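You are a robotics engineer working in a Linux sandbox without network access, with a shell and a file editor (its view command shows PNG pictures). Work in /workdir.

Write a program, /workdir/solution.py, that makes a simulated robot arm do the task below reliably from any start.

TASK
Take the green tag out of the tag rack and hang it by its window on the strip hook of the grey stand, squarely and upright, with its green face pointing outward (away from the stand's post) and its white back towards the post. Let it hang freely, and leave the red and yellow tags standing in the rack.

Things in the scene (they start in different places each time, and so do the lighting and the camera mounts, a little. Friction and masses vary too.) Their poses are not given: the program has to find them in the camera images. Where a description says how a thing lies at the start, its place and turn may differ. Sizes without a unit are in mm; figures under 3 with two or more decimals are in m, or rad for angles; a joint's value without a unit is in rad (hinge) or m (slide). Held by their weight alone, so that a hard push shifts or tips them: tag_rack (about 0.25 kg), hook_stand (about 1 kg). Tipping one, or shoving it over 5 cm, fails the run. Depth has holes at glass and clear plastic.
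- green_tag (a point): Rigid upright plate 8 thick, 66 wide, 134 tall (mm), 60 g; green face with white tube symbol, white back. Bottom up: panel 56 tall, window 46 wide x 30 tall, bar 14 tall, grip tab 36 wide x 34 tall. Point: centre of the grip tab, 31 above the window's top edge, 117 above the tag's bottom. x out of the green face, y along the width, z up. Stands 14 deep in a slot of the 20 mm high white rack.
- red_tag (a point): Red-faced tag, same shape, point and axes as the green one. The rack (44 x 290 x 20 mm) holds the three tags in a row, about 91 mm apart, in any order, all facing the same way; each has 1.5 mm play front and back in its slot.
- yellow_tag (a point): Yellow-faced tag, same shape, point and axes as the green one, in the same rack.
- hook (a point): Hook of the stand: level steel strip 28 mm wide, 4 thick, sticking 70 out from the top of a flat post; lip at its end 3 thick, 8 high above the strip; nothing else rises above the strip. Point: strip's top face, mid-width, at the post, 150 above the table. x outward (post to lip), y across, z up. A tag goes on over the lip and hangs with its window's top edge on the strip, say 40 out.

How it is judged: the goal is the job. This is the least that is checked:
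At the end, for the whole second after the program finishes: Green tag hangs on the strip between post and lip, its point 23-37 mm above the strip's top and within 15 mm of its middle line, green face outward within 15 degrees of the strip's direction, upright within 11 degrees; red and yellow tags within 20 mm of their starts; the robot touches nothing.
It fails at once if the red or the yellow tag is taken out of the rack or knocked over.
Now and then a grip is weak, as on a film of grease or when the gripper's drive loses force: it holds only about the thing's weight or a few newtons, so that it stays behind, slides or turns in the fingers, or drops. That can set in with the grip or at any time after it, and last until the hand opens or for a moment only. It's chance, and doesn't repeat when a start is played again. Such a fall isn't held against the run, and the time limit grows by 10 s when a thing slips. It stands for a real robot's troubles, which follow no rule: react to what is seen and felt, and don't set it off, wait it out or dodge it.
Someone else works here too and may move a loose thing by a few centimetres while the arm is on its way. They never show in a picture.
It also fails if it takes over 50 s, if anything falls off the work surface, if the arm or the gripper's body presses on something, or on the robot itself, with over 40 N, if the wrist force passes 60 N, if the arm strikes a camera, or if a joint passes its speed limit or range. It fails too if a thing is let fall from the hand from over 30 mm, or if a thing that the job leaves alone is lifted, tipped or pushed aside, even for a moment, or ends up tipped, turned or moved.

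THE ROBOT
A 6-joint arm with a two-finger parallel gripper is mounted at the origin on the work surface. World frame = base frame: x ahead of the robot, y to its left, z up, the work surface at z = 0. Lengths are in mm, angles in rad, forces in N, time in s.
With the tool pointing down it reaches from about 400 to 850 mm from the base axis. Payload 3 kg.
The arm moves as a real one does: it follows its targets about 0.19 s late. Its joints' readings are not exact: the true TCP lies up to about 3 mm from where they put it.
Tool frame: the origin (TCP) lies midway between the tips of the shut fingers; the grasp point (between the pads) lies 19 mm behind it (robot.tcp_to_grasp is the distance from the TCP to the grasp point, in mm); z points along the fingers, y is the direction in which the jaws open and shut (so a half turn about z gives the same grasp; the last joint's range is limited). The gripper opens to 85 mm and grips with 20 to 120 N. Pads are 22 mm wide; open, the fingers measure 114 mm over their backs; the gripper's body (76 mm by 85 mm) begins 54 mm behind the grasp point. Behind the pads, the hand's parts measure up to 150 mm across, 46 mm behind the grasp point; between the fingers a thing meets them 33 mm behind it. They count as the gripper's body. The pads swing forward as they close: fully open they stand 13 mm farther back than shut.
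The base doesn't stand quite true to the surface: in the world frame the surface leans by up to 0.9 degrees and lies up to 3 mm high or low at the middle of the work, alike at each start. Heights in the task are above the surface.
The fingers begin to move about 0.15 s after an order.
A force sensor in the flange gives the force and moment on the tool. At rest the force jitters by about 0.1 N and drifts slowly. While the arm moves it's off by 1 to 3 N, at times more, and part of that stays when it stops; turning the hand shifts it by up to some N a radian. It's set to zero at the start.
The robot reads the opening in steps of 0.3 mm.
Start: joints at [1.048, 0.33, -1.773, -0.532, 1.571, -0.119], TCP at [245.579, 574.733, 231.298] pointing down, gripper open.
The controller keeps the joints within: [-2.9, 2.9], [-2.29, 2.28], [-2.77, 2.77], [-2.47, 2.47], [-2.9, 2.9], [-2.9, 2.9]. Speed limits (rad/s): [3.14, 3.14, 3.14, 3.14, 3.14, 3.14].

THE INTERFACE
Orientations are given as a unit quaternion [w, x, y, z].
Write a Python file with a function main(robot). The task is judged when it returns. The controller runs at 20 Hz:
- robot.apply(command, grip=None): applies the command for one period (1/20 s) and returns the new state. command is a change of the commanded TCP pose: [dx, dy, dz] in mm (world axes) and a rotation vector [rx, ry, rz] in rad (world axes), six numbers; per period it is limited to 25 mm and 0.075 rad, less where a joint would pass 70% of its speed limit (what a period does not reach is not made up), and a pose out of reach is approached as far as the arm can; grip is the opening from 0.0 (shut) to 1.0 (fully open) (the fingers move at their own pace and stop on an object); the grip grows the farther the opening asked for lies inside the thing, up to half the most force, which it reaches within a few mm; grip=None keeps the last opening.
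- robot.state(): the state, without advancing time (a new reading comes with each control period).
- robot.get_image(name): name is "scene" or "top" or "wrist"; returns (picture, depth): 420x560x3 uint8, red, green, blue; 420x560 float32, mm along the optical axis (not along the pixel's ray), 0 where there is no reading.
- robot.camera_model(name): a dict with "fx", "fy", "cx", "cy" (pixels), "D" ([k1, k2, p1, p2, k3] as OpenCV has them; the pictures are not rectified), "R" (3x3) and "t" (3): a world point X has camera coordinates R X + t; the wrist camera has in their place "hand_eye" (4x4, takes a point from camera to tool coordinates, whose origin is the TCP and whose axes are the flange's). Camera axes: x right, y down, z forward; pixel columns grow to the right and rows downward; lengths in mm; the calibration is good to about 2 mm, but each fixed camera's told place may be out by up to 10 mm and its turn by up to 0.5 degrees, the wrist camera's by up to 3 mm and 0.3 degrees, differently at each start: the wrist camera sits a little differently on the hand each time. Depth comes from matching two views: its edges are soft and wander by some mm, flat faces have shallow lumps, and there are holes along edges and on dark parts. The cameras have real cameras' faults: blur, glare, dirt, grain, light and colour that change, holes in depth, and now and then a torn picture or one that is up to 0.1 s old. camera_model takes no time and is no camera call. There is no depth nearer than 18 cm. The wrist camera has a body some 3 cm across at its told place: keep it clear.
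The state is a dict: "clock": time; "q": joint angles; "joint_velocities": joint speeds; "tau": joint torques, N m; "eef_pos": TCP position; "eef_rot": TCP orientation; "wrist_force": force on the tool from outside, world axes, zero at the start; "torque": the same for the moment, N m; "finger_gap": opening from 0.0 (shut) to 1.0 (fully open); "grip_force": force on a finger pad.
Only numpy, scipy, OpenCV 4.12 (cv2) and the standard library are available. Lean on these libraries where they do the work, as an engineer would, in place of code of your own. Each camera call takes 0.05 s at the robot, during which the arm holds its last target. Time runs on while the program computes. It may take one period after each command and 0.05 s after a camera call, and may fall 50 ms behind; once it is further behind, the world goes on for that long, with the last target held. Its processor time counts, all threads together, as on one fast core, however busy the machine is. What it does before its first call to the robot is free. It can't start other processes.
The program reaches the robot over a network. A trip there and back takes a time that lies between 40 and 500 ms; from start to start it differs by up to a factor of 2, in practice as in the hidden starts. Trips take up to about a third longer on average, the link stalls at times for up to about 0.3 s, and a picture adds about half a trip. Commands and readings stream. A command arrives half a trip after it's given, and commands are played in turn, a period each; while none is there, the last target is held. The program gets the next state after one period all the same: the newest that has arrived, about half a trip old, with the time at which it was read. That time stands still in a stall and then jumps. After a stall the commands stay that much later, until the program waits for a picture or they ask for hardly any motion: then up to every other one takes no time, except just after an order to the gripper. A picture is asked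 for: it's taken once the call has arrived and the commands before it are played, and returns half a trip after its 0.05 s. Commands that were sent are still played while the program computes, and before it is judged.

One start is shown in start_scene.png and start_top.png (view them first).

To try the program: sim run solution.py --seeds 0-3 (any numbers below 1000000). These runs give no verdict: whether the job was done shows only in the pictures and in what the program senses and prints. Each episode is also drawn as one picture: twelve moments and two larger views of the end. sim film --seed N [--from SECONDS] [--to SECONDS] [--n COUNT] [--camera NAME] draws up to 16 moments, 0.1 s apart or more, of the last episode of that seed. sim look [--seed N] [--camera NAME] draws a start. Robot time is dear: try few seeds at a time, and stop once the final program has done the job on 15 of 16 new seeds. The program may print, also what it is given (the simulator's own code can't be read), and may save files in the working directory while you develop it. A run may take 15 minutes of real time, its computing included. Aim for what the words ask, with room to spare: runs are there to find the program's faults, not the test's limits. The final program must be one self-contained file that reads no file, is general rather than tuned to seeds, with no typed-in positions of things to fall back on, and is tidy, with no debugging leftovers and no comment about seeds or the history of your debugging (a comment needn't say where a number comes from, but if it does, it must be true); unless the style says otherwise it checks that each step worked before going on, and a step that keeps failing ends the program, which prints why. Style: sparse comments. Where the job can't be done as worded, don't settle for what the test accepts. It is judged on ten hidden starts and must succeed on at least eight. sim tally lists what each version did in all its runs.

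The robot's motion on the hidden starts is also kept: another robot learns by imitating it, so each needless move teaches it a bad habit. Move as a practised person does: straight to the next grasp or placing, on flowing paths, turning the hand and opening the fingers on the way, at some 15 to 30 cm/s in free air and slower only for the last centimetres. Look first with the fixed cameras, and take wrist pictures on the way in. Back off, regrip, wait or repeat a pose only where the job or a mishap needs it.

View /workdir/start_scene.png

View /workdir/start_top.png

```bash
cd /workdir; ls -la; sim --help; sim run --help; sim look --help; sim film --help; nproc; python3 -V
```

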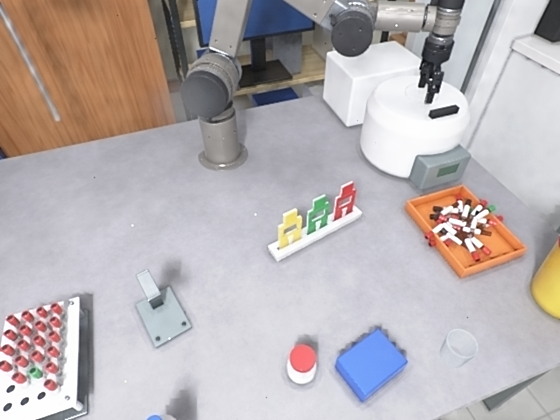

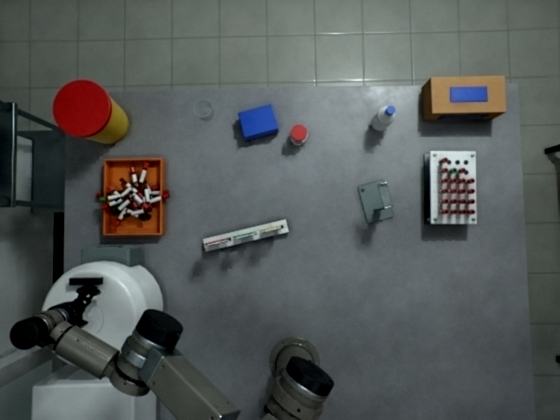

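```text
total 572
drwxr-xr-x  3 agent agent   4096 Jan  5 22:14 .
drwxr-xr-x 23 root  root    4096 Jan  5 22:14 ..
drwxr-xr-x  2 agent agent   4096 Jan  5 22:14 pics
-rw-r--r--  1 agent agent 297036 Jan  1  1970 start_scene.png
-rw-r--r--  1 agent agent 271889 Jan  1  1970 start_top.png
usage: sim [-h] {run,look,film,tally} ...

positional arguments:
  {run,look,film,tally}

options:
  -h, --help            show this help message and exit
usage: sim run [-h] [--seeds SEEDS] [--film] program

positional arguments:
  program

options:
  -h, --help     show this help message and exit
  --seeds SEEDS
  --film
usage: sim look [-h] [--seed SEED] [--camera CAMERA]

options:
  -h, --help       show this help message and exit
  --seed SEED
  --camera CAMERA
usage: sim film [-h] [--seed SEED] [--from START] [--to STOP] [--n N]
                [--camera CAMERA]

options:
  -h, --help       show this help message and exit
  --seed SEED
  --from START
  --to STOP
  --n N
  --camera CAMERA
4
Python 3.13.15
```

```bash
cd /workdir; for s in 1 2 3 4 5 6; do sim look --seed $s; done; sim look --seed 1 --camera wrist; ls pics; python3 -c "import cv2,scipy,matplotlib;print('ok')"
```

```text
picture: /workdir/pics/look_1.png
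picture: /workdir/pics/look_2.png
picture: /workdir/pics/look_3.png
picture: /workdir/pics/look_4.png
picture: /workdir/pics/look_5.png
picture: /workdir/pics/look_6.png
picture: /workdir/pics/look_7.png
look_1.png
look_2.png
look_3.png
look_4.png
look_5.png
look_6.png
look_7.png
Traceback (most recent call last):
  File "<string>", line 1, in <module>
    import cv2,scipy,matplotlib;print('ok')
    ^^^^^^^^^^^^^^^^^^^^^^^^^^^
ModuleNotFoundError: No module named 'matplotlib'
```

```bash
cd /workdir; python3 -c "
import cv2,numpy as np
I=[cv2.imread(f'pics/look_{i}.png') for i in range(1,8)]
print([i.shape for i in I])
I=I[:6]
cv2.imwrite('m.png',np.vstack([np.hstack(I[:3]),np.hstack(I[3:])]))"
```

View /workdir/m.png

View /workdir/pics/look_7.png

```text
[(420, 560, 3), (420, 560, 3), (420, 560, 3), (420, 560, 3), (420, 560, 3), (420, 560, 3), (420, 560, 3)]
```

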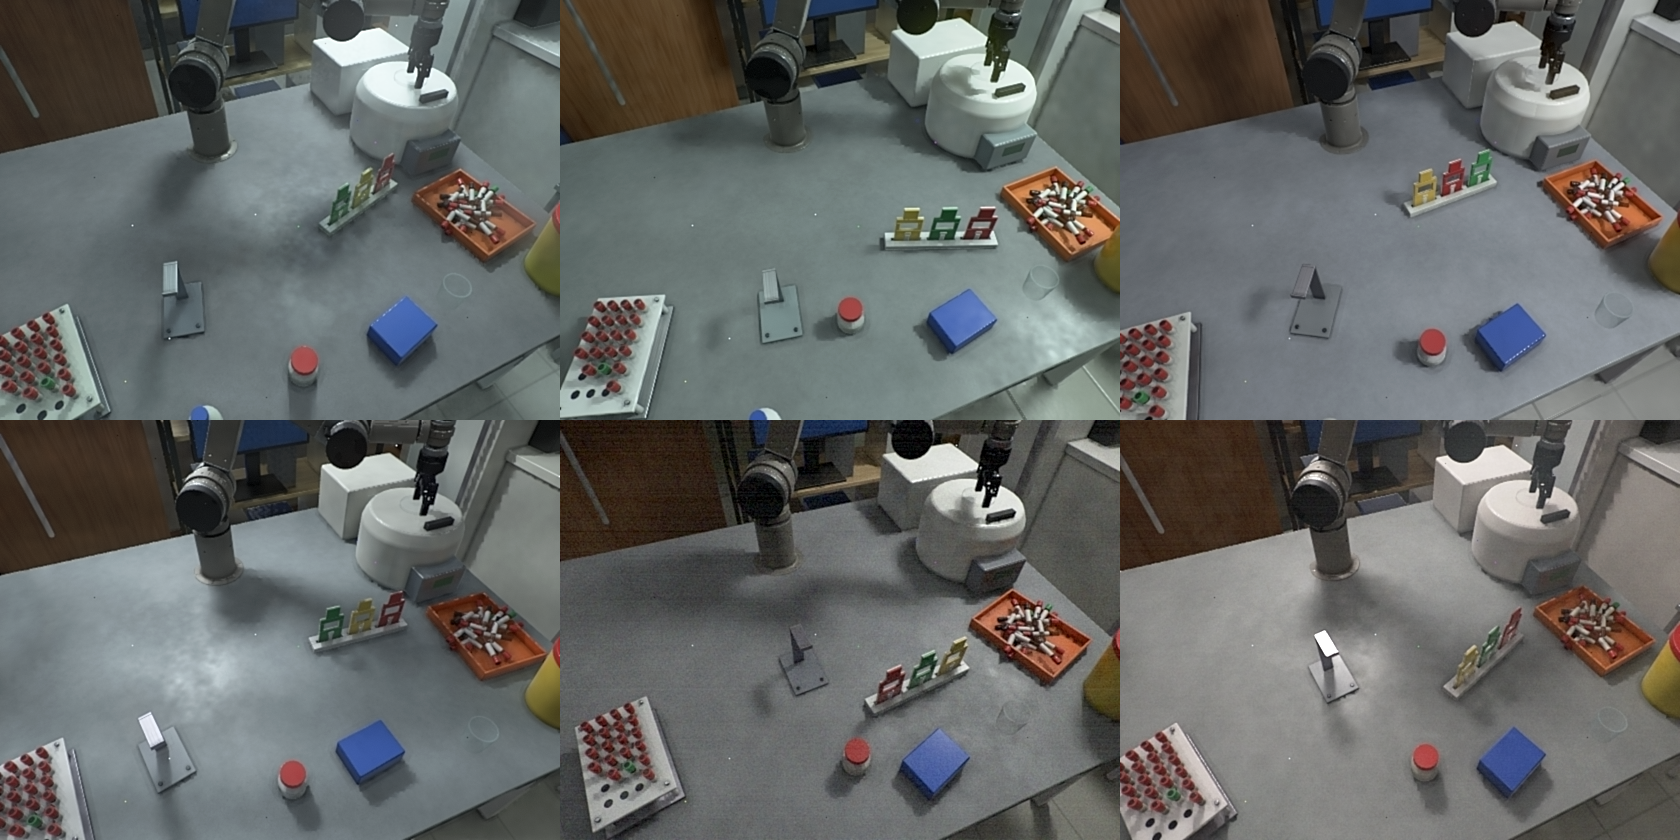

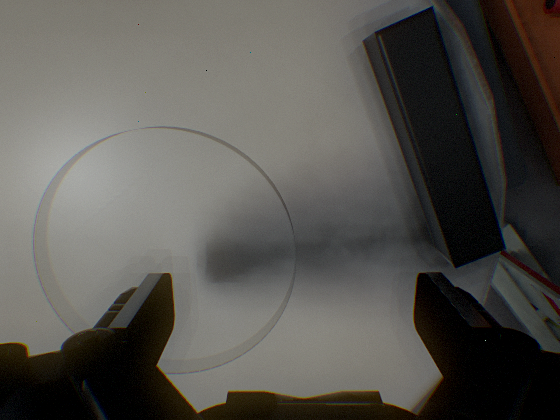

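```bash
cd /workdir; mkdir -p data; cat > grab.py <<'E'
import pickle,glob,numpy as np
def main(robot):
    d={'state':robot.state(),'t2g':robot.tcp_to_grasp}
    for n in ('scene','top','wrist'):
        d[n]=(robot.camera_model(n),)+tuple(robot.get_image(n))
        print(n,robot.state()['clock'])
    k=len(glob.glob('/workdir/data/s*.pkl'))
    pickle.dump(d,open(f'/workdir/data/s{k}_{int(abs(d["top"][0]["t"][0])*1000)}.pkl','wb'))
    print(k,int(abs(d["top"][0]["t"][0])*1000))
    if k==0:
        print(d['state'],d['t2g'],[d[n][0] for n in ('scene','top','wrist')])
E
sim run grab.py --seeds 0-7; ls data pics
```

```text
seed 0: ran (1.78 s)
  peaks (forces smoothed over 0.04 s; joint_speed as a share of its limit): {'wrist_N': 0.02, 'joint_speed': 0.0}
  printed:
    scene 0.1167
    top 0.2667
    wrist 0.45
    3 13865
seed 1: ran (1.84 s)
  peaks (forces smoothed over 0.04 s; joint_speed as a share of its limit): {'wrist_N': 0.02, 'joint_speed': 0.0}
  printed:
    scene 0.1417
    top 0.3167
    wrist 0.5
    1 38703
seed 2: ran (1.91 s)
  peaks (forces smoothed over 0.04 s; joint_speed as a share of its limit): {'wrist_N': 0.02, 'joint_speed': 0.0}
  printed:
    scene 0.225
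    top 0.4
    wrist 0.5667
    2 219
seed 3: ran (1.7 s)
  peaks (forces smoothed over 0.04 s; joint_speed as a share of its limit): {'wrist_N': 0.02, 'joint_speed': 0.0}
  printed:
    scene 0.1
    top 0.2417
    wrist 0.375
    0 21402
    {'clock': 0.0, 'q': array([ 1.04816277,  0.33038491, -1.7732835 , -0.53167065,  1.570805  ,
           -0.119     ]), 'joint_velocities': array([-0.00036346,  0.00036365,  0.00015653,  0.00042335, -0.00059203,
           -0.00037479]), 'tau': array([-3.74485188e-01, -4.91233313e+01,  2.31308137e+01, -5.64674569e+00,
           -5.59629856e-03, -9.85807713e-04]), 'eef_pos': array([245.36246159, 574.56163756, 230.72731882]), 'eef_rot': array([ 2.65274723e-04,  8.34494455e-01,  5.51016010e-01, -5.38986935e-04]), 'wrist_force': array([0., 0., 0.]), 'torque': array([-0.00394396,  0.00061773,  0.00300658]), 'grip_force': 0.0, 'finger_gap': 1.001334894613583} 18.700000000000003 [{'fx': 381.5233333333333, 'fy': 381.5233333333333, 'cx': 279.5, 'cy': 209.5, 'D': array([-0.05,  0.06,  0.  ,  0.  ,  0.  ]), 'R': array([[ 0.36066015,  0.93253633, -0.01732766],
           [ 0.69752939, -0.28201075, -0.65872808],
           [-0.61917445,  0.22549041, -0.75218154]]), 't': array([-191.53285153, -247.30461679, 1315.76324763])}, {'fx': 384.58, 'fy': 384.58, 'cx': 279.5, 'cy': 209.5, 'D': array([-0.05,  0.06,  0.  ,  0.  ,  0.  ]), 'R': array([[ 2.35268367e-02, -9.99723061e-01,  5.38051143e-04],
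           [-9.99291348e-01, -2.35324879e-02, -2.93772602e-02],
           [ 2.93817861e-02,  1.53484151e-04, -9.99568250e-01]]), 't': array([  21.40271939,  494.13421324, 1327.81681827])}, {'fx': 402.78875, 'fy': 402.70125, 'cx': 281.285, 'cy': 206.9975, 'D': array([ 0.00702, -0.04722, -0.00076,  0.00081,  0.03211]), 'hand_eye': array([[ 6.45286454e-04, -9.64659955e-01, -2.63497162e-01,
             6.63171779e+01],
           [ 9.99999584e-01,  4.52508778e-04,  7.92301086e-04,
            -5.88235229e+00],
           [-6.45066351e-04, -2.63497564e-01,  9.64659846e-01,
            -1.41078045e+02],
           [ 0.00000000e+00,  0.00000000e+00,  0.00000000e+00,
             1.00000000e+00]])}]
seed 4: ran (1.76 s)
  peaks (forces smoothed over 0.04 s; joint_speed as a share of its limit): {'wrist_N': 0.02, 'joint_speed': 0.0}
  printed:
    scene 0.125
    top 0.2833
    wrist 0.425
    4 27424
seed 5: ran (1.82 s)
  peaks (forces smoothed over 0.04 s; joint_speed as a share of its limit): {'wrist_N': 0.02, 'joint_speed': 0.0}
  printed:
    scene 0.0917
    top 0.375
    wrist 0.4917
    5 19032
seed 6: ran (1.77 s)
  peaks (forces smoothed over 0.04 s; joint_speed as a share of its limit): {'wrist_N': 0.02, 'joint_speed': 0.0}
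  printed:
    scene 0.125
    top 0.2833
    wrist 0.4333
    6 2920
seed 7: ran (1.73 s)
  peaks (forces smoothed over 0.04 s; joint_speed as a share of its limit): {'wrist_N': 0.02, 'joint_speed': 0.0}
  printed:
    scene 0.1083
    top 0.2583
    wrist 0.3917
    7 18325
8 run
data:
s0_21402.pkl
s1_38703.pkl
s2_219.pkl
s3_13865.pkl
s4_27424.pkl
s5_19032.pkl
s6_2920.pkl
s7_18325.pkl

pics:
look_1.png
look_2.png
look_3.png
look_4.png
look_5.png
look_6.png
look_7.png
```

```bash
cd /workdir; mv data/s0_* data/a3.pkl; mv data/s3_* data/a0.pkl; for i in 1 2 4 5 6 7; do mv data/s${i}_* data/a$i.pkl; done
cat > util.py <<'E'
import pickle,numpy as np,cv2
def cloud(m,dep):
    K=np.array([[m['fx'],0,m['cx']],[0,m['fy'],m['cy']],[0,0,1]])
    u,v=np.meshgrid(np.arange(560.),np.arange(420.))
    r=cv2.undistortPoints(np.stack([u,v],-1).reshape(-1,1,2),K,m['D']).reshape(420,560,2)
    P=np.dstack([r*dep[...,None],dep])
    return (P-m['t'])@m['R']
E
python3 -c "
from util import *
rows=[]
for s in (0,1,5):
    d=pickle.load(open(f'data/a{s}.pkl','rb'));row=[]
    for n in ('scene','top'):
        m,im,dep=d[n];P=cloud(m,dep)
        h=cv2.applyColorMap(np.clip((P[...,2]+20)*1.2,0,255).astype('u1'),cv2.COLORMAP_TURBO);h[dep==0]=0
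        row+=[h]
        print(-m['R'].T@m['t'])
    row.append(im[...,::-1])
    rows.append(np.hstack(row))
cv2.imwrite('m.png',np.vstack(rows))"
```

View /workdir/m.png

```text
[1037.92370284 -182.53648592  840.28886096]
[ 448.87569517   22.03195086 1314.16745892]
[1041.92313574 -203.10746811  798.18806563]
[ 426.64620924   34.25328571 1332.23497221]
[1045.96753207 -192.33488111  824.47230402]
[ 438.55667074   44.71653679 1322.49365456]
```

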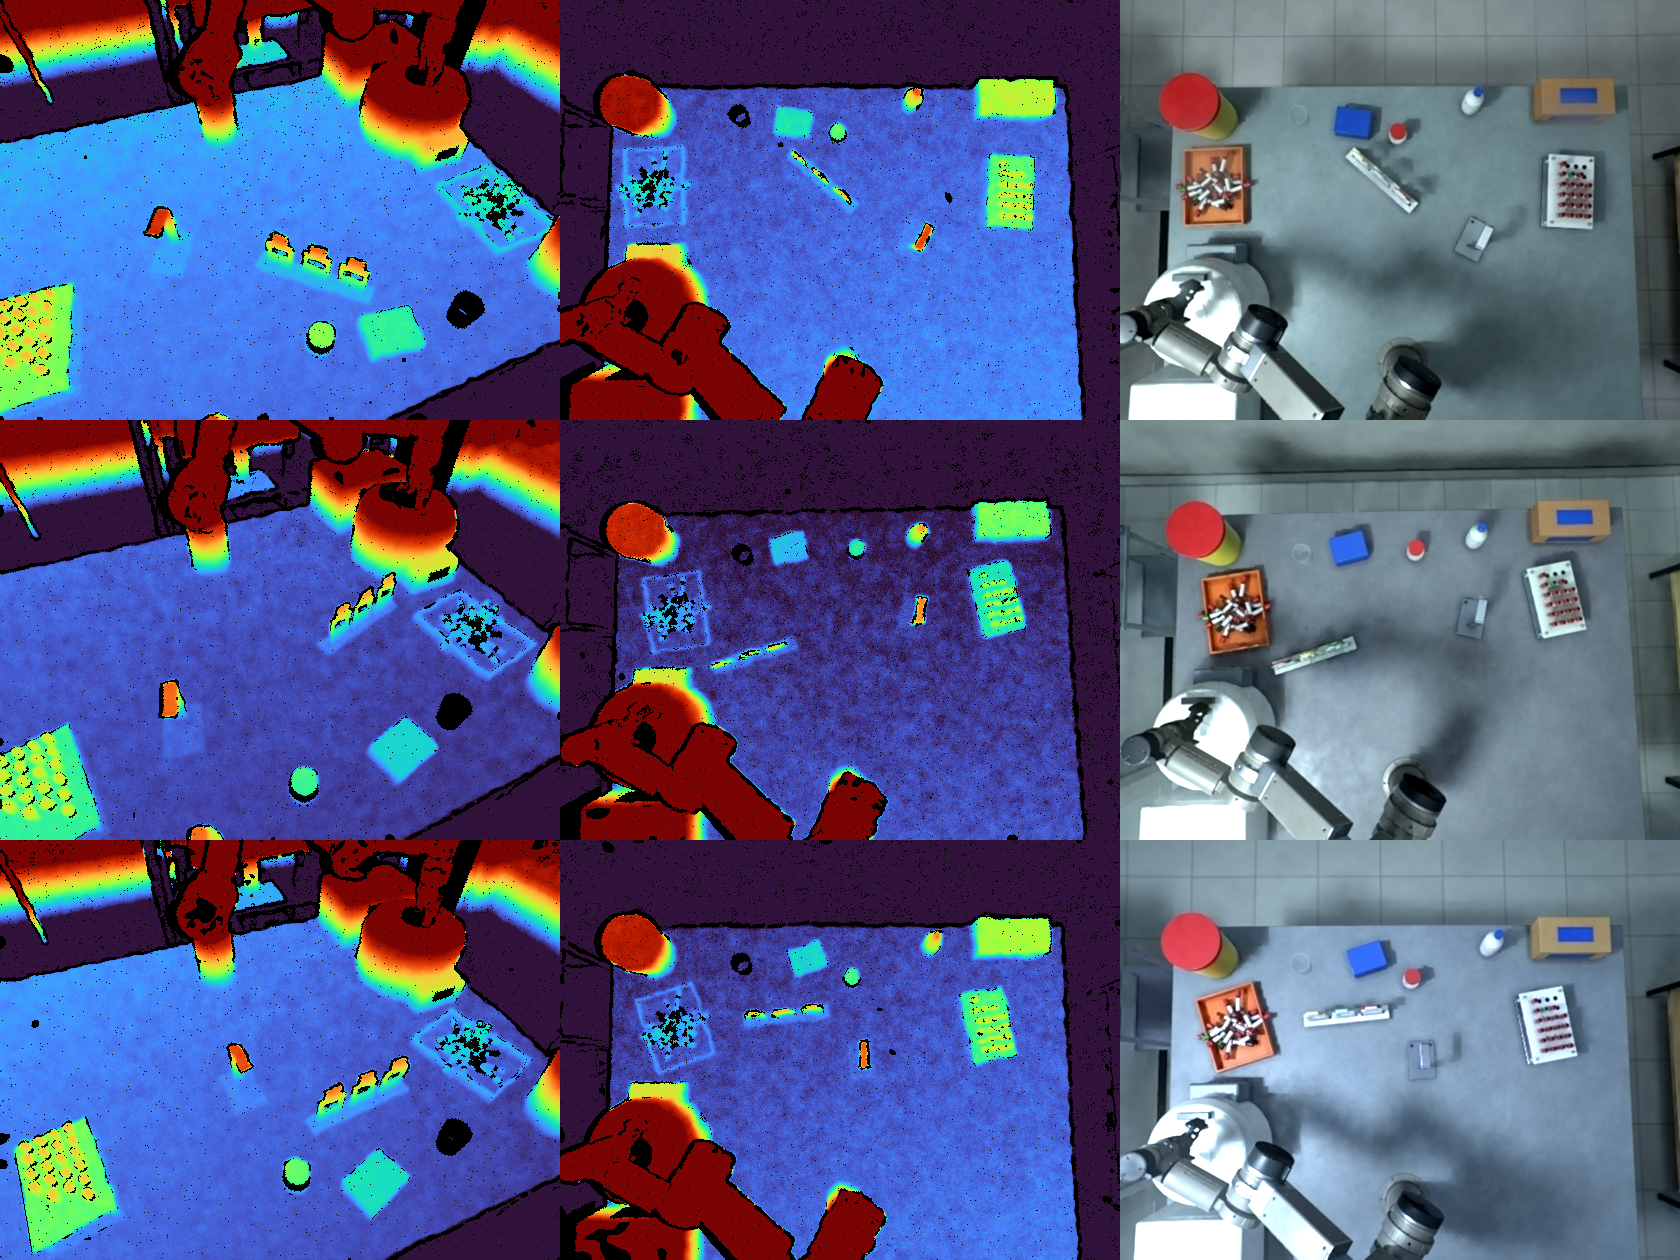

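```bash
cd /workdir; rm pics/*; for s in $(seq 10 33); do sim look --seed $s >/dev/null; done; ls pics | head -30; python3 -c "
from util import *
import glob,os
F=sorted(glob.glob('pics/look*'),key=os.path.getmtime)
I=[cv2.imread(f)[120:420,90:490] for f in F]
cv2.imwrite('m.png',np.vstack([np.hstack(I[i*4:i*4+4]) for i in range(6)]))
rows=[]
for s,cs in ((0,[(168,240),(318,265)]),(1,[(178,295),(360,195)]),(5,[(243,238),(358,255)])):
    d=pickle.load(open(f'data/a{s}.pkl','rb'));row=[]
    m,im,dep=d['scene'];P=cloud(m,dep)
    h=cv2.applyColorMap(np.clip((P[...,2]+20)*1.2,0,255).astype('u1'),cv2.COLORMAP_TURBO);h[dep==0]=0
    for u,v in cs:
        for a in (im[...,::-1],h): row.append(cv2.resize(a[v-55:v+55,u-55:u+55],None,fx=4,fy=4,interpolation=cv2.INTER_NEAREST))
    rows.append(np.hstack(row))
    print(d['wrist'][0]['hand_eye'].round(3))
    m,im,dep=d['top'];P=cloud(m,dep); print(P[255:300:4,70:150:8,2].round())
cv2.imwrite('m2.png',np.vstack(rows))"
```

View /workdir/m.png

View /workdir/m2.png

```text
look_10.png
look_11.png
look_12.png
look_13.png
look_14.png
look_15.png
look_16.png
look_17.png
look_18.png
look_19.png
look_20.png
look_21.png
look_22.png
look_23.png
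look_24.png
look_25.png
look_26.png
look_27.png
look_28.png
look_29.png
look_30.png
look_31.png
look_8.png
look_9.png
[[ 1.00000e-03 -9.65000e-01 -2.63000e-01  6.63160e+01]
 [ 1.00000e+00  0.00000e+00  1.00000e-03 -5.88000e+00]
 [-1.00000e-03 -2.63000e-01  9.65000e-01 -1.41079e+02]
 [ 0.00000e+00  0.00000e+00  0.00000e+00  1.00000e+00]]
[[ 1.130e+02  1.170e+02  1.140e+02  1.170e+02  1.150e+02  1.120e+02
   1.020e+02  3.400e+01  1.000e+00  2.000e+00]
 [ 1.314e+03  1.660e+02  1.630e+02  1.620e+02  1.390e+02  1.140e+02
   1.010e+02  3.900e+01  1.000e+00  9.000e+00]
 [ 2.010e+02  1.970e+02  1.920e+02  1.830e+02  1.750e+02  1.340e+02
   9.800e+01  5.500e+01  0.000e+00  4.000e+00]
 [ 2.140e+02  2.140e+02  2.020e+02  2.060e+02  1.930e+02  1.580e+02
   1.200e+02  9.000e+01  1.000e+01  6.000e+00]
 [ 2.190e+02  2.250e+02  2.150e+02  2.120e+02  2.010e+02  1.830e+02
   1.570e+02  1.150e+02  4.500e+01 -2.000e+00]
 [ 2.310e+02  2.370e+02  2.240e+02  2.180e+02  2.100e+02  2.020e+02
   1.780e+02  1.390e+02  7.600e+01  1.100e+01]
 [ 2.980e+02  1.314e+03  2.240e+02  2.180e+02  2.190e+02  2.070e+02
   1.900e+02  1.530e+02  9.200e+01  2.600e+01]
 [ 3.310e+02  3.060e+02  2.190e+02  2.150e+02  2.170e+02  2.120e+02
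   1.960e+02  1.660e+02  1.080e+02  4.800e+01]
 [ 3.420e+02  2.930e+02  2.190e+02  2.160e+02  2.180e+02  2.190e+02
   2.000e+02  1.680e+02  1.260e+02  6.800e+01]
 [ 1.314e+03  2.650e+02  2.200e+02  2.240e+02  2.150e+02  2.150e+02
   2.100e+02  1.790e+02  1.340e+02  8.200e+01]
 [ 3.110e+02  2.220e+02  2.180e+02  2.210e+02  2.160e+02  2.200e+02
   2.060e+02  1.880e+02  1.440e+02  8.500e+01]
 [ 3.160e+02  2.150e+02  2.190e+02  2.200e+02  2.180e+02  2.150e+02
   2.110e+02  1.980e+02  1.550e+02  9.200e+01]]
[[ 1.00000e-03 -9.65000e-01 -2.63000e-01  6.63170e+01]
 [ 1.00000e+00  0.00000e+00  1.00000e-03 -5.88500e+00]
 [-1.00000e-03 -2.63000e-01  9.65000e-01 -1.41078e+02]
 [ 0.00000e+00  0.00000e+00  0.00000e+00  1.00000e+00]]
[[-9.000e+00  1.010e+02  1.000e+02  1.020e+02  1.000e+02  1.040e+02
   9.600e+01  6.800e+01 -9.000e+00 -8.000e+00]
 [-4.000e+00  1.040e+02  1.020e+02  1.000e+02  9.800e+01  1.020e+02
   9.700e+01  5.900e+01 -7.000e+00 -5.000e+00]
 [ 1.332e+03  1.490e+02  1.332e+03  1.460e+02  1.370e+02  1.150e+02
   1.000e+02  6.100e+01  1.000e+00 -1.300e+01]
 [ 1.800e+02  1.860e+02  1.900e+02  1.860e+02  1.760e+02  1.570e+02
   1.260e+02  8.000e+01  1.000e+01 -6.000e+00]
 [ 1.990e+02  1.990e+02  1.970e+02  1.990e+02  1.880e+02  1.750e+02
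   1.570e+02  1.130e+02  5.700e+01 -9.000e+00]
 [ 2.070e+02  2.010e+02  2.050e+02  2.050e+02  2.010e+02  1.830e+02
   1.740e+02  1.450e+02  8.700e+01  2.700e+01]
 [ 2.260e+02  2.260e+02  2.230e+02  2.150e+02  2.000e+02  1.990e+02
   1.820e+02  1.680e+02  1.160e+02  6.400e+01]
 [ 2.280e+02  2.940e+02  2.420e+02  2.130e+02  2.040e+02  2.030e+02
   1.910e+02  1.720e+02  1.380e+02  8.700e+01]
 [ 1.332e+03  3.250e+02  2.840e+02  2.020e+02  2.090e+02  2.070e+02
   2.010e+02  1.770e+02  1.540e+02  1.090e+02]
 [ 3.330e+02  2.980e+02  1.332e+03  2.070e+02  2.000e+02  2.080e+02
   2.040e+02  1.870e+02  1.640e+02  1.140e+02]
 [ 3.380e+02  2.740e+02  1.332e+03  2.060e+02  2.090e+02  2.070e+02
   2.030e+02  1.920e+02  1.680e+02  1.190e+02]
 [ 3.400e+02  2.980e+02  2.150e+02  2.080e+02  2.080e+02  2.060e+02
   2.010e+02  1.960e+02  1.720e+02  1.200e+02]]
[[ 1.00000e-03 -9.65000e-01 -2.63000e-01  6.63160e+01]
 [ 1.00000e+00  0.00000e+00  1.00000e-03 -5.88500e+00]
 [-1.00000e-03 -2.63000e-01  9.65000e-01 -1.41078e+02]
 [ 0.00000e+00  0.00000e+00  0.00000e+00  1.00000e+00]]
[[ 9.700e+01  1.010e+02  1.040e+02  1.120e+02  1.100e+02  1.060e+02
   9.700e+01  3.400e+01 -5.000e+00  4.000e+00]
 [ 1.322e+03  1.570e+02  1.630e+02  1.700e+02  1.400e+02  1.280e+02
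   9.400e+01  4.300e+01 -4.000e+00  2.000e+00]
 [ 1.990e+02  1.930e+02  1.900e+02  1.870e+02  1.760e+02  1.600e+02
   1.080e+02  6.200e+01  4.000e+00  1.000e+00]
 [ 2.090e+02  2.050e+02  2.070e+02  2.050e+02  1.860e+02  1.800e+02
   1.420e+02  1.010e+02  3.900e+01 -4.000e+00]
 [ 2.160e+02  2.190e+02  2.220e+02  2.090e+02  1.970e+02  1.890e+02
   1.650e+02  1.220e+02  5.700e+01 -8.000e+00]
 [ 2.310e+02  1.322e+03  2.270e+02  2.060e+02  2.070e+02  1.970e+02
   1.770e+02  1.450e+02  8.600e+01  6.000e+00]
 [ 1.322e+03  2.950e+02  2.290e+02  2.060e+02  2.100e+02  2.040e+02
   1.940e+02  1.700e+02  1.010e+02  1.322e+03]
 [ 3.350e+02  3.140e+02  2.590e+02  2.070e+02  2.100e+02  2.050e+02
   2.020e+02  1.780e+02  1.140e+02  5.300e+01]
 [ 3.370e+02  3.160e+02  2.610e+02  2.120e+02  2.100e+02  2.080e+02
   2.080e+02  1.840e+02  1.330e+02  6.400e+01]
 [ 3.260e+02  1.322e+03  2.210e+02  2.140e+02  2.110e+02  2.080e+02
   2.050e+02  1.840e+02  1.520e+02  8.800e+01]
 [ 3.370e+02  3.030e+02  2.140e+02  2.160e+02  2.120e+02  2.100e+02
   2.080e+02  1.950e+02  1.650e+02  9.800e+01]
 [ 3.410e+02  1.322e+03  2.110e+02  2.110e+02  2.080e+02  2.110e+02
   2.070e+02  1.890e+02  1.920e+02  1.322e+03]]
```

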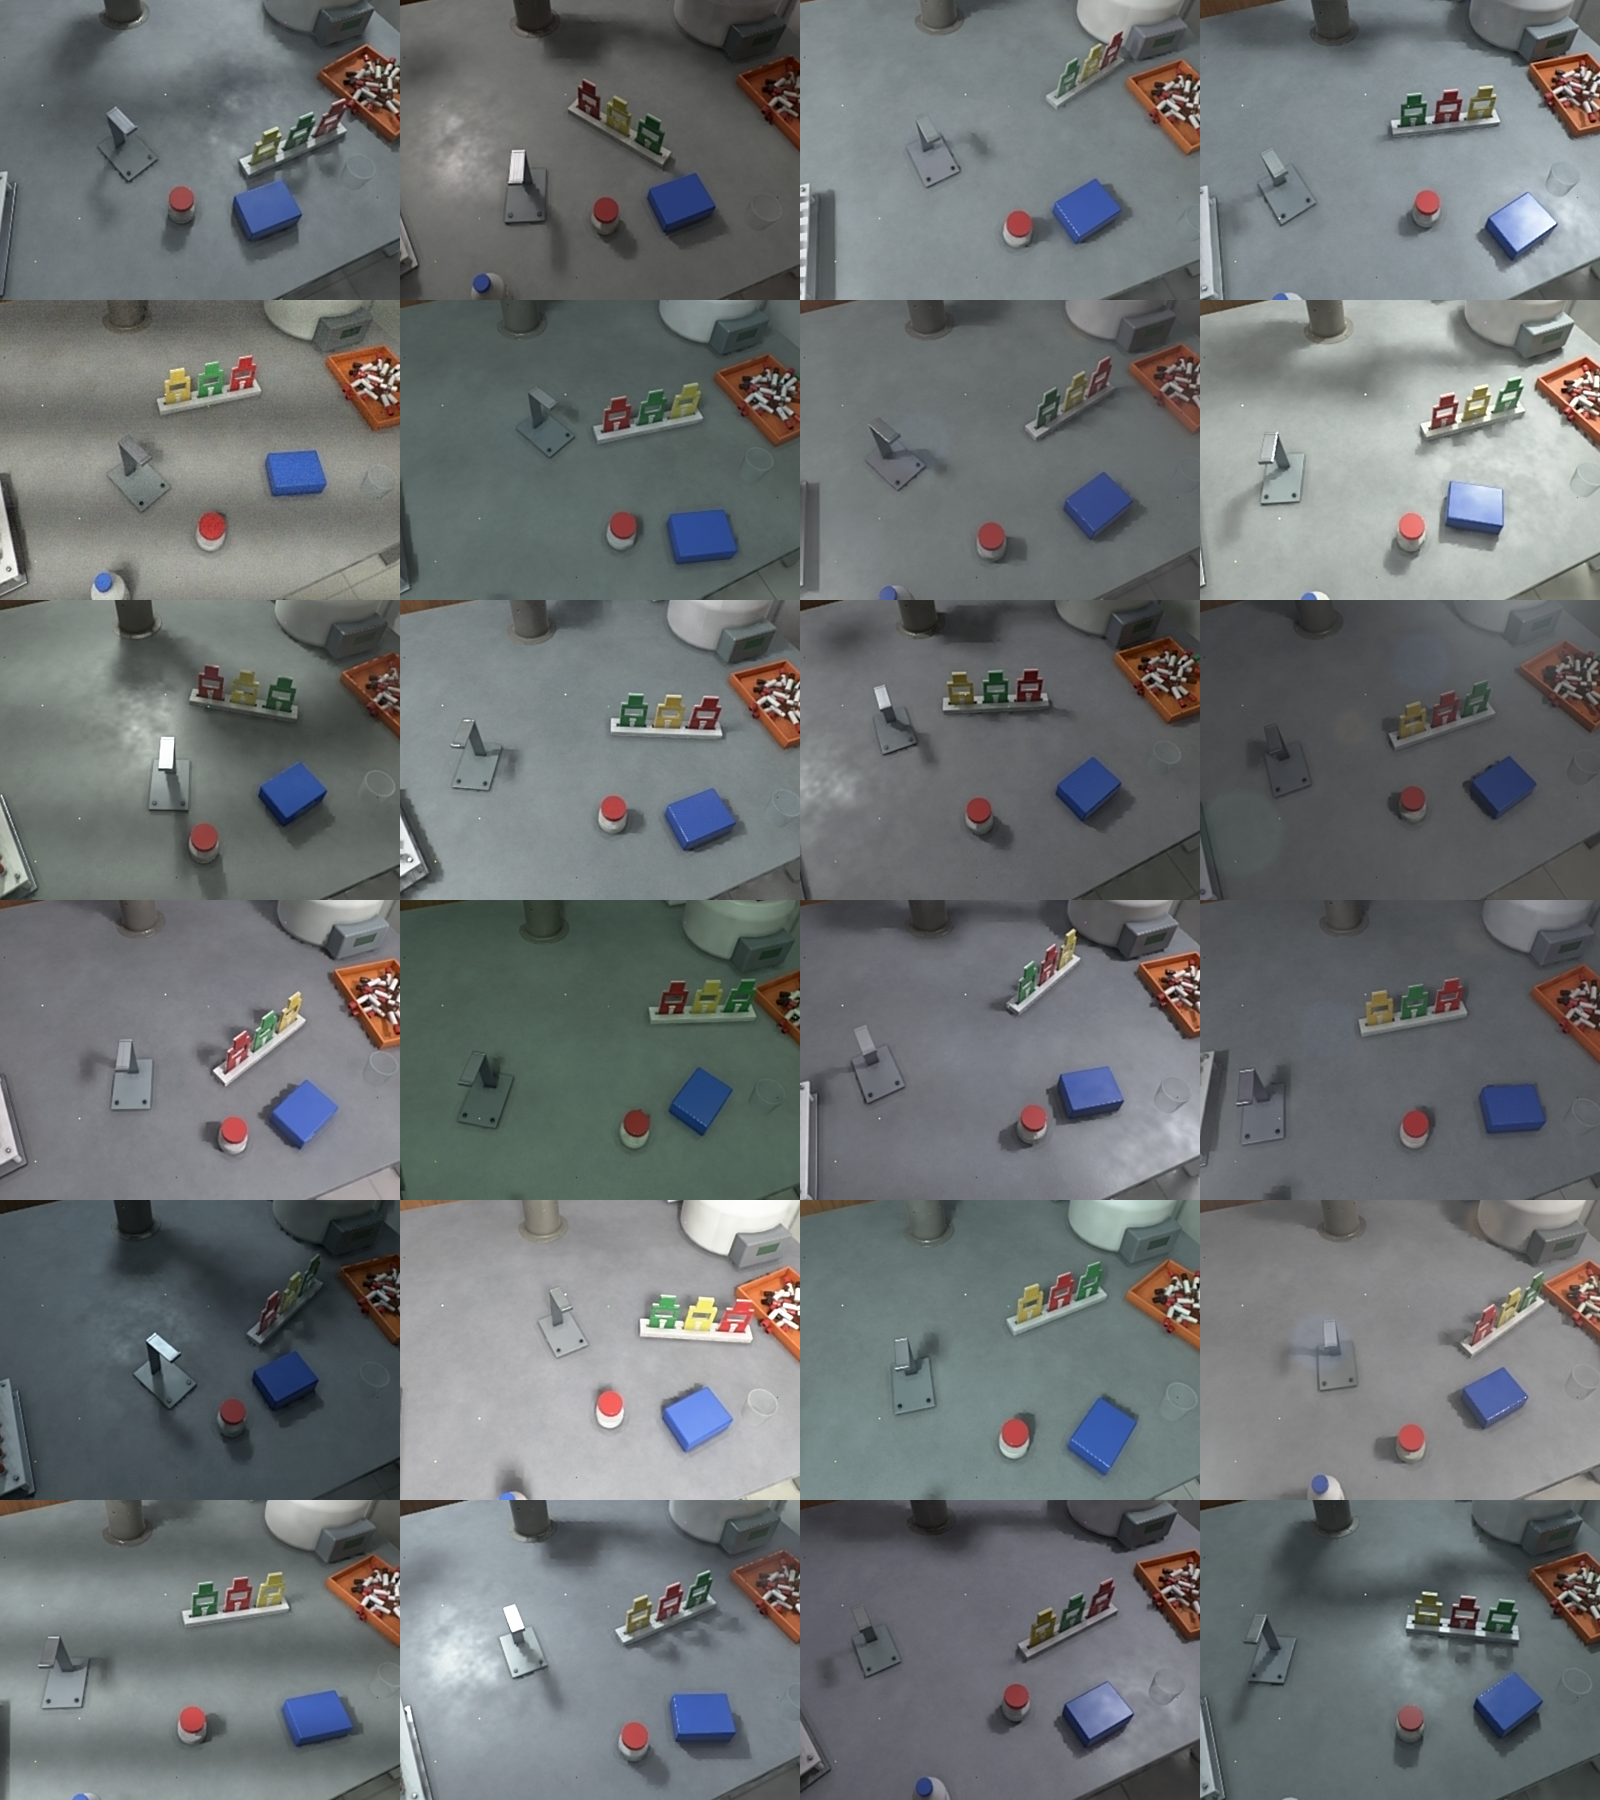

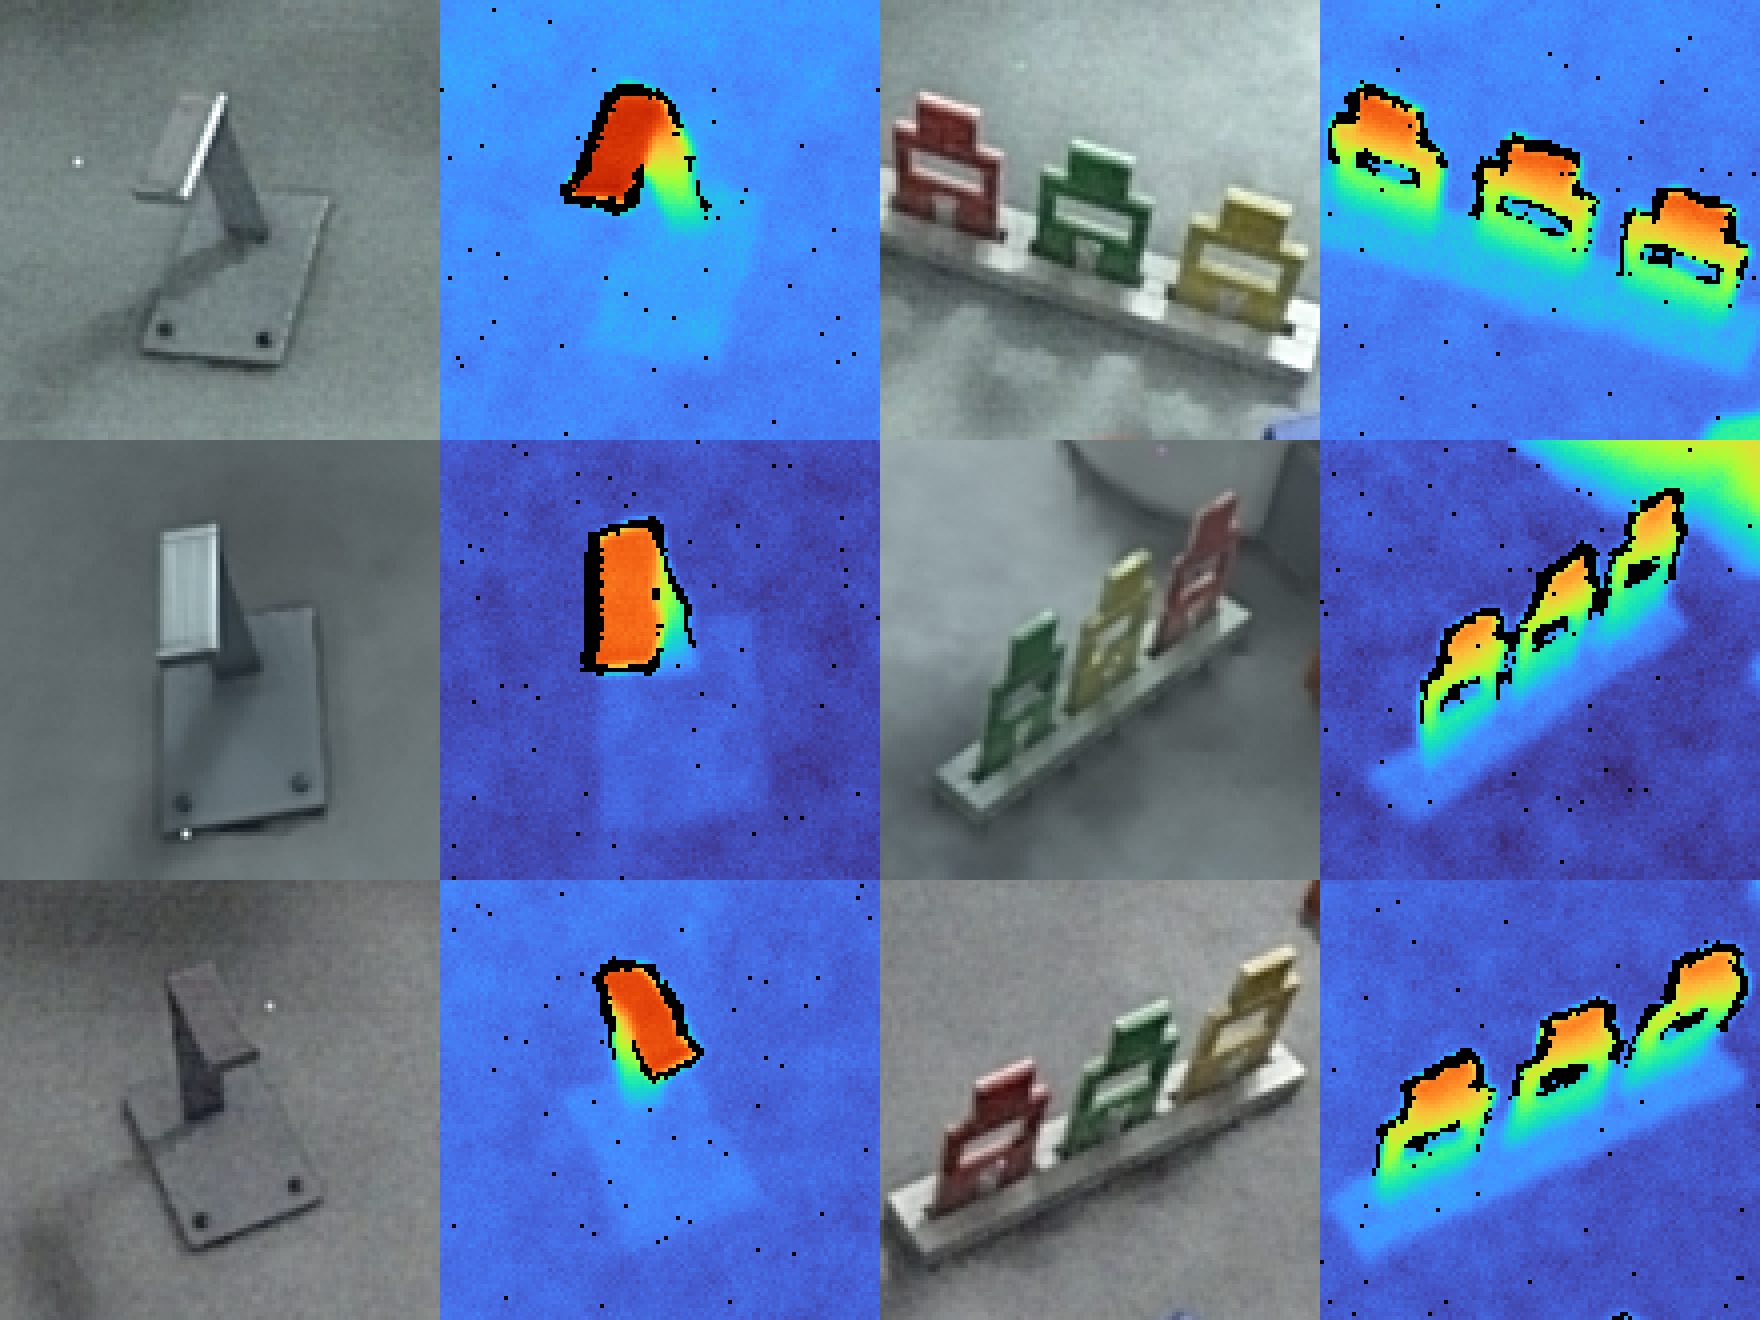

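```bash
cd /workdir; cat > base.py <<'E'
import cv2
import numpy as np
from scipy.spatial.transform import Rotation

cv2.setNumThreads(1)

DT = 0.05
UP = np.array([0.0, 0.0, 1.0])
HOOK_HEIGHT, HOOK_LENGTH, HOOK_WIDTH = 150.0, 70.0, 28.0


class Failure(Exception):
    pass


def unit(v):
    return v / np.linalg.norm(v)


def upright_frame(x):
    x = unit(np.array([x[0], x[1], 0.0]))
    return np.column_stack([x, np.cross(UP, x), UP])


def tool_rotation(state):
    return Rotation.from_quat(np.roll(state["eef_rot"], -1)).as_matrix()


def blobs(mask, least):
    n, labels, stats, _ = cv2.connectedComponentsWithStats(mask.astype(np.uint8))
    for i in 1 + np.argsort(-stats[1:, 4]):
        x, y, w, h, area = stats[i]
        if area < least:
            return
        rows, cols = np.nonzero(labels[y:y + h, x:x + w] == i)
        yield rows + y, cols + x


def footprint(points):
    """Centre, long axis, length and width of the points as seen from above."""
    xy = points[:, :2].astype(float)
    axes = np.linalg.eigh(np.cov(xy.T))[1][:, ::-1]
    low, high = np.percentile(xy @ axes, [2, 98], axis=0)
    return axes @ (low + high) / 2, axes[:, 0], *(high - low)


class Camera:
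    def __init__(self, robot, name):
        self.model = m = robot.camera_model(name)
        self.K = np.array([[m["fx"], 0, m["cx"]], [0, m["fy"], m["cy"]], [0, 0, 1]])
        self.D = np.asarray(m["D"], float)
        x, y = cv2.initInverseRectificationMap(self.K, self.D, None, np.eye(3), (560, 420), cv2.CV_32FC1)
        self.rays = np.dstack([x, y, np.ones_like(x)])


class View:
    """A picture with its world points, heights above the table and white-balanced greenness."""

    def __init__(self, camera, picture, depth, state):
        self.camera, self.picture, self.depth = camera, picture, depth
        m = camera.model
        if "hand_eye" in m:
            tool, eye = tool_rotation(state), np.asarray(m["hand_eye"])
            self.R, self.origin = tool @ eye[:3, :3], state["eef_pos"] + tool @ eye[:3, 3]
        else:
            self.R = np.asarray(m["R"]).T
            self.origin = -self.R @ m["t"]
        self.valid = depth > 0
        self.points = cv2.transform(camera.rays * depth[..., None], np.column_stack([self.R, self.origin]))
        self.fit_table()

    def fit_table(self):
        p = self.points[::5, ::5].reshape(-1, 3).astype(float)
        near = self.valid[::5, ::5].ravel() & (np.abs(p[:, 2]) < 35)
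        if near.sum() < 200:
            raise Failure("the table is not in the picture")
        p, colours = p[near], self.picture[::5, ::5].reshape(-1, 3)[near]
        A = np.column_stack([p[:, :2], np.ones(len(p))])
        self.plane = np.array([0, 0, np.median(p[:, 2])])
        for band in (14, 8, 5, 3.5):
            on = np.abs(p[:, 2] - A @ self.plane) < band
            self.plane = np.linalg.lstsq(A[on], p[on, 2], rcond=None)[0]
        a, b, c = self.plane
        self.height = cv2.transform(self.points, np.array([[-a, -b, 1, -c]]))
        self.height[~self.valid] = -1000
        grey = np.maximum(np.median(colours[on], axis=0), 1)
        self.colour = cv2.transform(self.picture.astype(np.float32), np.diag(1 / grey))
        r, g, b = cv2.split(cv2.GaussianBlur(self.colour, (3, 3), 0.6))
        self.green = np.minimum(g - r, 1.5 * (g - b)) / (g + 0.15)

    def table(self, xy):
        return self.plane @ [xy[0], xy[1], 1]

    def project(self, points):
        local = (np.reshape(points, (-1, 3)) - self.origin) @ self.R
        return cv2.projectPoints(local, np.zeros(3), np.zeros(3), self.camera.K, self.camera.D)[0][:, 0]


def find_standing_tag(view):
    mask = (view.green > 0.15) & (view.height > 25) & (view.height < 160)
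    joined = cv2.dilate(mask.astype(np.uint8), np.ones((5, 5), np.uint8))
    for blob in blobs(joined, 150):
        p, h = view.points[blob][mask[blob]], view.height[blob][mask[blob]]
        if len(p) < 50 or np.percentile(h, 95) < 110 or np.ptp(np.percentile(h, [5, 95])) < 50:
            continue
        centre, along, length, width = footprint(p)
        if not 35 < length < 100:
            continue
        row = view.points[(view.height > 50) & (view.height < 135)][:, :2] - centre
        row = row[np.hypot(*row.T) < 215]
        turns = np.arctan2(along[1], along[0]) + np.radians(np.arange(-20, 21))
        normals = np.array([-np.sin(turns), np.cos(turns)])
        normal = normals[:, np.exp(-(row @ normals / 6) ** 2).sum(0).argmax()]
        normal = normal * np.sign(normal @ (view.origin[:2] - centre))
        centre = centre - 3 * normal
        return np.append(centre, view.table(centre) + 123), upright_frame(normal)
    return None


def find_strips(view):
    strips = []
    for blob in blobs(view.height > HOOK_HEIGHT - 14, 80):
        p, h = view.points[blob], view.height[blob]
        if abs(np.median(h) - HOOK_HEIGHT) > 9 or np.percentile(h, 95) > HOOK_HEIGHT + 20:
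            continue
        centre, axis, length, width = footprint(p)
        if 55 < length < 95 and 16 < width < 42:
            strips.append((centre, axis, length, width))
    return strips


def find_hook(scene, top):
    for centre, axis, *_ in find_strips(scene):
        p = scene.points[(scene.height > 30) & (scene.height < 120)][:, :2] - centre
        along, across = p @ axis, p @ [-axis[1], axis[0]]
        post = along[(np.abs(across) < 20) & (np.abs(np.abs(along) - 35) < 15)]
        print('   post',(post>0).sum(),(post<0).sum())
        axis = -axis * np.sign(np.median(post))
        root = centre - 31 * axis
        return np.append(root, scene.table(root) + HOOK_HEIGHT), upright_frame(axis)
E
cat > t1.py <<'E'
from base import *
import pickle,time
np.set_printoptions(precision=2,suppress=True)
class Rb:
    def __init__(s,d): s.d=d
    def camera_model(s,n): return s.d[n][0]
ims=[]
for s in range(8):
    d=pickle.load(open(f'data/a{s}.pkl','rb'))
    t=time.process_time()
    C={n:Camera(Rb(d),n) for n in ('scene','top')};t1=time.process_time()
    V={n:View(C[n],*d[n][1:],d['state']) for n in C};t2=time.process_time()
    p,R=find_standing_tag(V['scene']);h,H=find_hook(V['scene'],V['top']);t3=time.process_time()
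    print(s,p,np.degrees(np.arctan2(R[1,0],R[0,0])).round(1),h,np.degrees(np.arctan2(H[1,0],H[0,0])).round(1),np.array([t1-t,t2-t1,t3-t2]))
    for n in V: print('   ',n,[np.hstack(x) for x in find_strips(V[n])],V[n].plane*[1e3,1e3,1])
    ims.append(np.clip(V['scene'].green*500,0,255).astype('u1')[120:330,250:480])
print(C['scene'].rays[0,0],cv2.undistortPoints(np.zeros((1,1,2)),C['scene'].K,C['scene'].D))
cv2.imwrite('m.png',cv2.resize(np.vstack([np.hstack(ims[:4]),np.hstack(ims[4:])]),None,fx=2,fy=2))
E
python3 t1.py
```

View /workdir/m.png

```text
   post 201 0
0 [607.49  72.84 136.02] -45.5 [ 388.52 -232.42  167.58] -27.5 [0.11 0.02 0.01]
    scene [array([ 416.02, -246.73,   -0.89,    0.46,   76.73,   27.12])] [-18.91  -1.37  24.6 ]
    top [array([ 426.18, -244.  ,   -0.88,    0.48,   68.98,   17.21])] [-14.07  -5.46  12.52]
   post 107 0
1 [461.58 220.71 119.52] 14.9 [ 538.03 -232.56  147.23] -13.4 [0.09 0.03 0.01]
    scene [array([ 568.19, -239.75,   -0.97,    0.23,   76.95,   24.68])] [-10.62  -3.36   2.16]
    top [array([ 560.86, -226.77,   -0.99,    0.16,   68.74,   19.12])] [-14.59   0.35  -3.77]
   post 39 1
2 [573.84 269.57 118.72] -21.7 [ 601.71 -180.27  145.04] -8.9 [0.08 0.02 0.01]
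    scene [array([ 632.33, -185.07,   -0.99,    0.16,   72.48,   25.51])] [-11.93   0.78   2.36]
    top [array([ 646.21, -189.15,   -0.99,    0.16,   68.22,   18.47])] [-8.42 -5.65 12.2 ]
   post 171 0
3 [368.92 313.54 119.5 ] 7.4 [ 579.44 -223.35  149.85] -29.7 [0.08 0.01 0.01]
    scene [array([ 606.38, -238.71,   -0.87,    0.5 ,   75.35,   26.87])] [-10.46 -10.35   3.6 ]
    top [array([ 608.1 , -244.35,   -0.85,    0.53,   76.78,   22.27])] [-13.69 -12.76  14.53]
   post 12 0
4 [427.3  208.01 130.76] -4.7 [ 591.55 -293.97  158.65] 17.2 [0.08 0.01 0.01]
    scene [array([ 621.15, -284.78,   -0.96,   -0.3 ,   76.04,   24.18])] [-16.33  -7.13  16.21]
    top [array([ 614.43, -284.9 ,   -0.97,   -0.24,   67.52,   18.78])] [-14.89  -6.69   0.09]
   post 106 0
5 [622.82 188.25 124.26] 6.7 [450.34 -71.34 156.87] 4.7 [0.08 0.01 0.01]
    scene [array([481.24, -68.8 ,  -1.  ,  -0.08,  75.12,  24.3 ])] [-16.28 -10.79  13.43]
    top [array([480.93, -60.35,  -1.  ,  -0.01,  70.77,  16.17])] [-12.96  -6.08   4.84]
   post 102 0
6 [565.33 246.33 126.22] 21.8 [ 430.03 -139.7   156.92] 11.5 [0.08 0.01 0.01]
    scene [array([ 460.41, -133.54,   -0.98,   -0.2 ,   76.31,   23.22])] [-8.74 -6.5   9.77]
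    top [] [-10.86 -13.36   3.51]
   post 180 0
7 [576.36 218.08 119.98] -25.6 [ 435.68 -209.71  151.62] -24.1 [0.08 0.01 0.01]
    scene [array([ 463.98, -222.36,   -0.91,    0.41,   76.9 ,   25.02])] [-17.22  -5.18   8.04]
    top [array([ 472.27, -231.29,   -0.95,    0.3 ,   65.86,   18.02])] [-6.32 -8.12  3.97]
[-0.73 -0.55  1.  ] [[[-0.73 -0.55]]]
```

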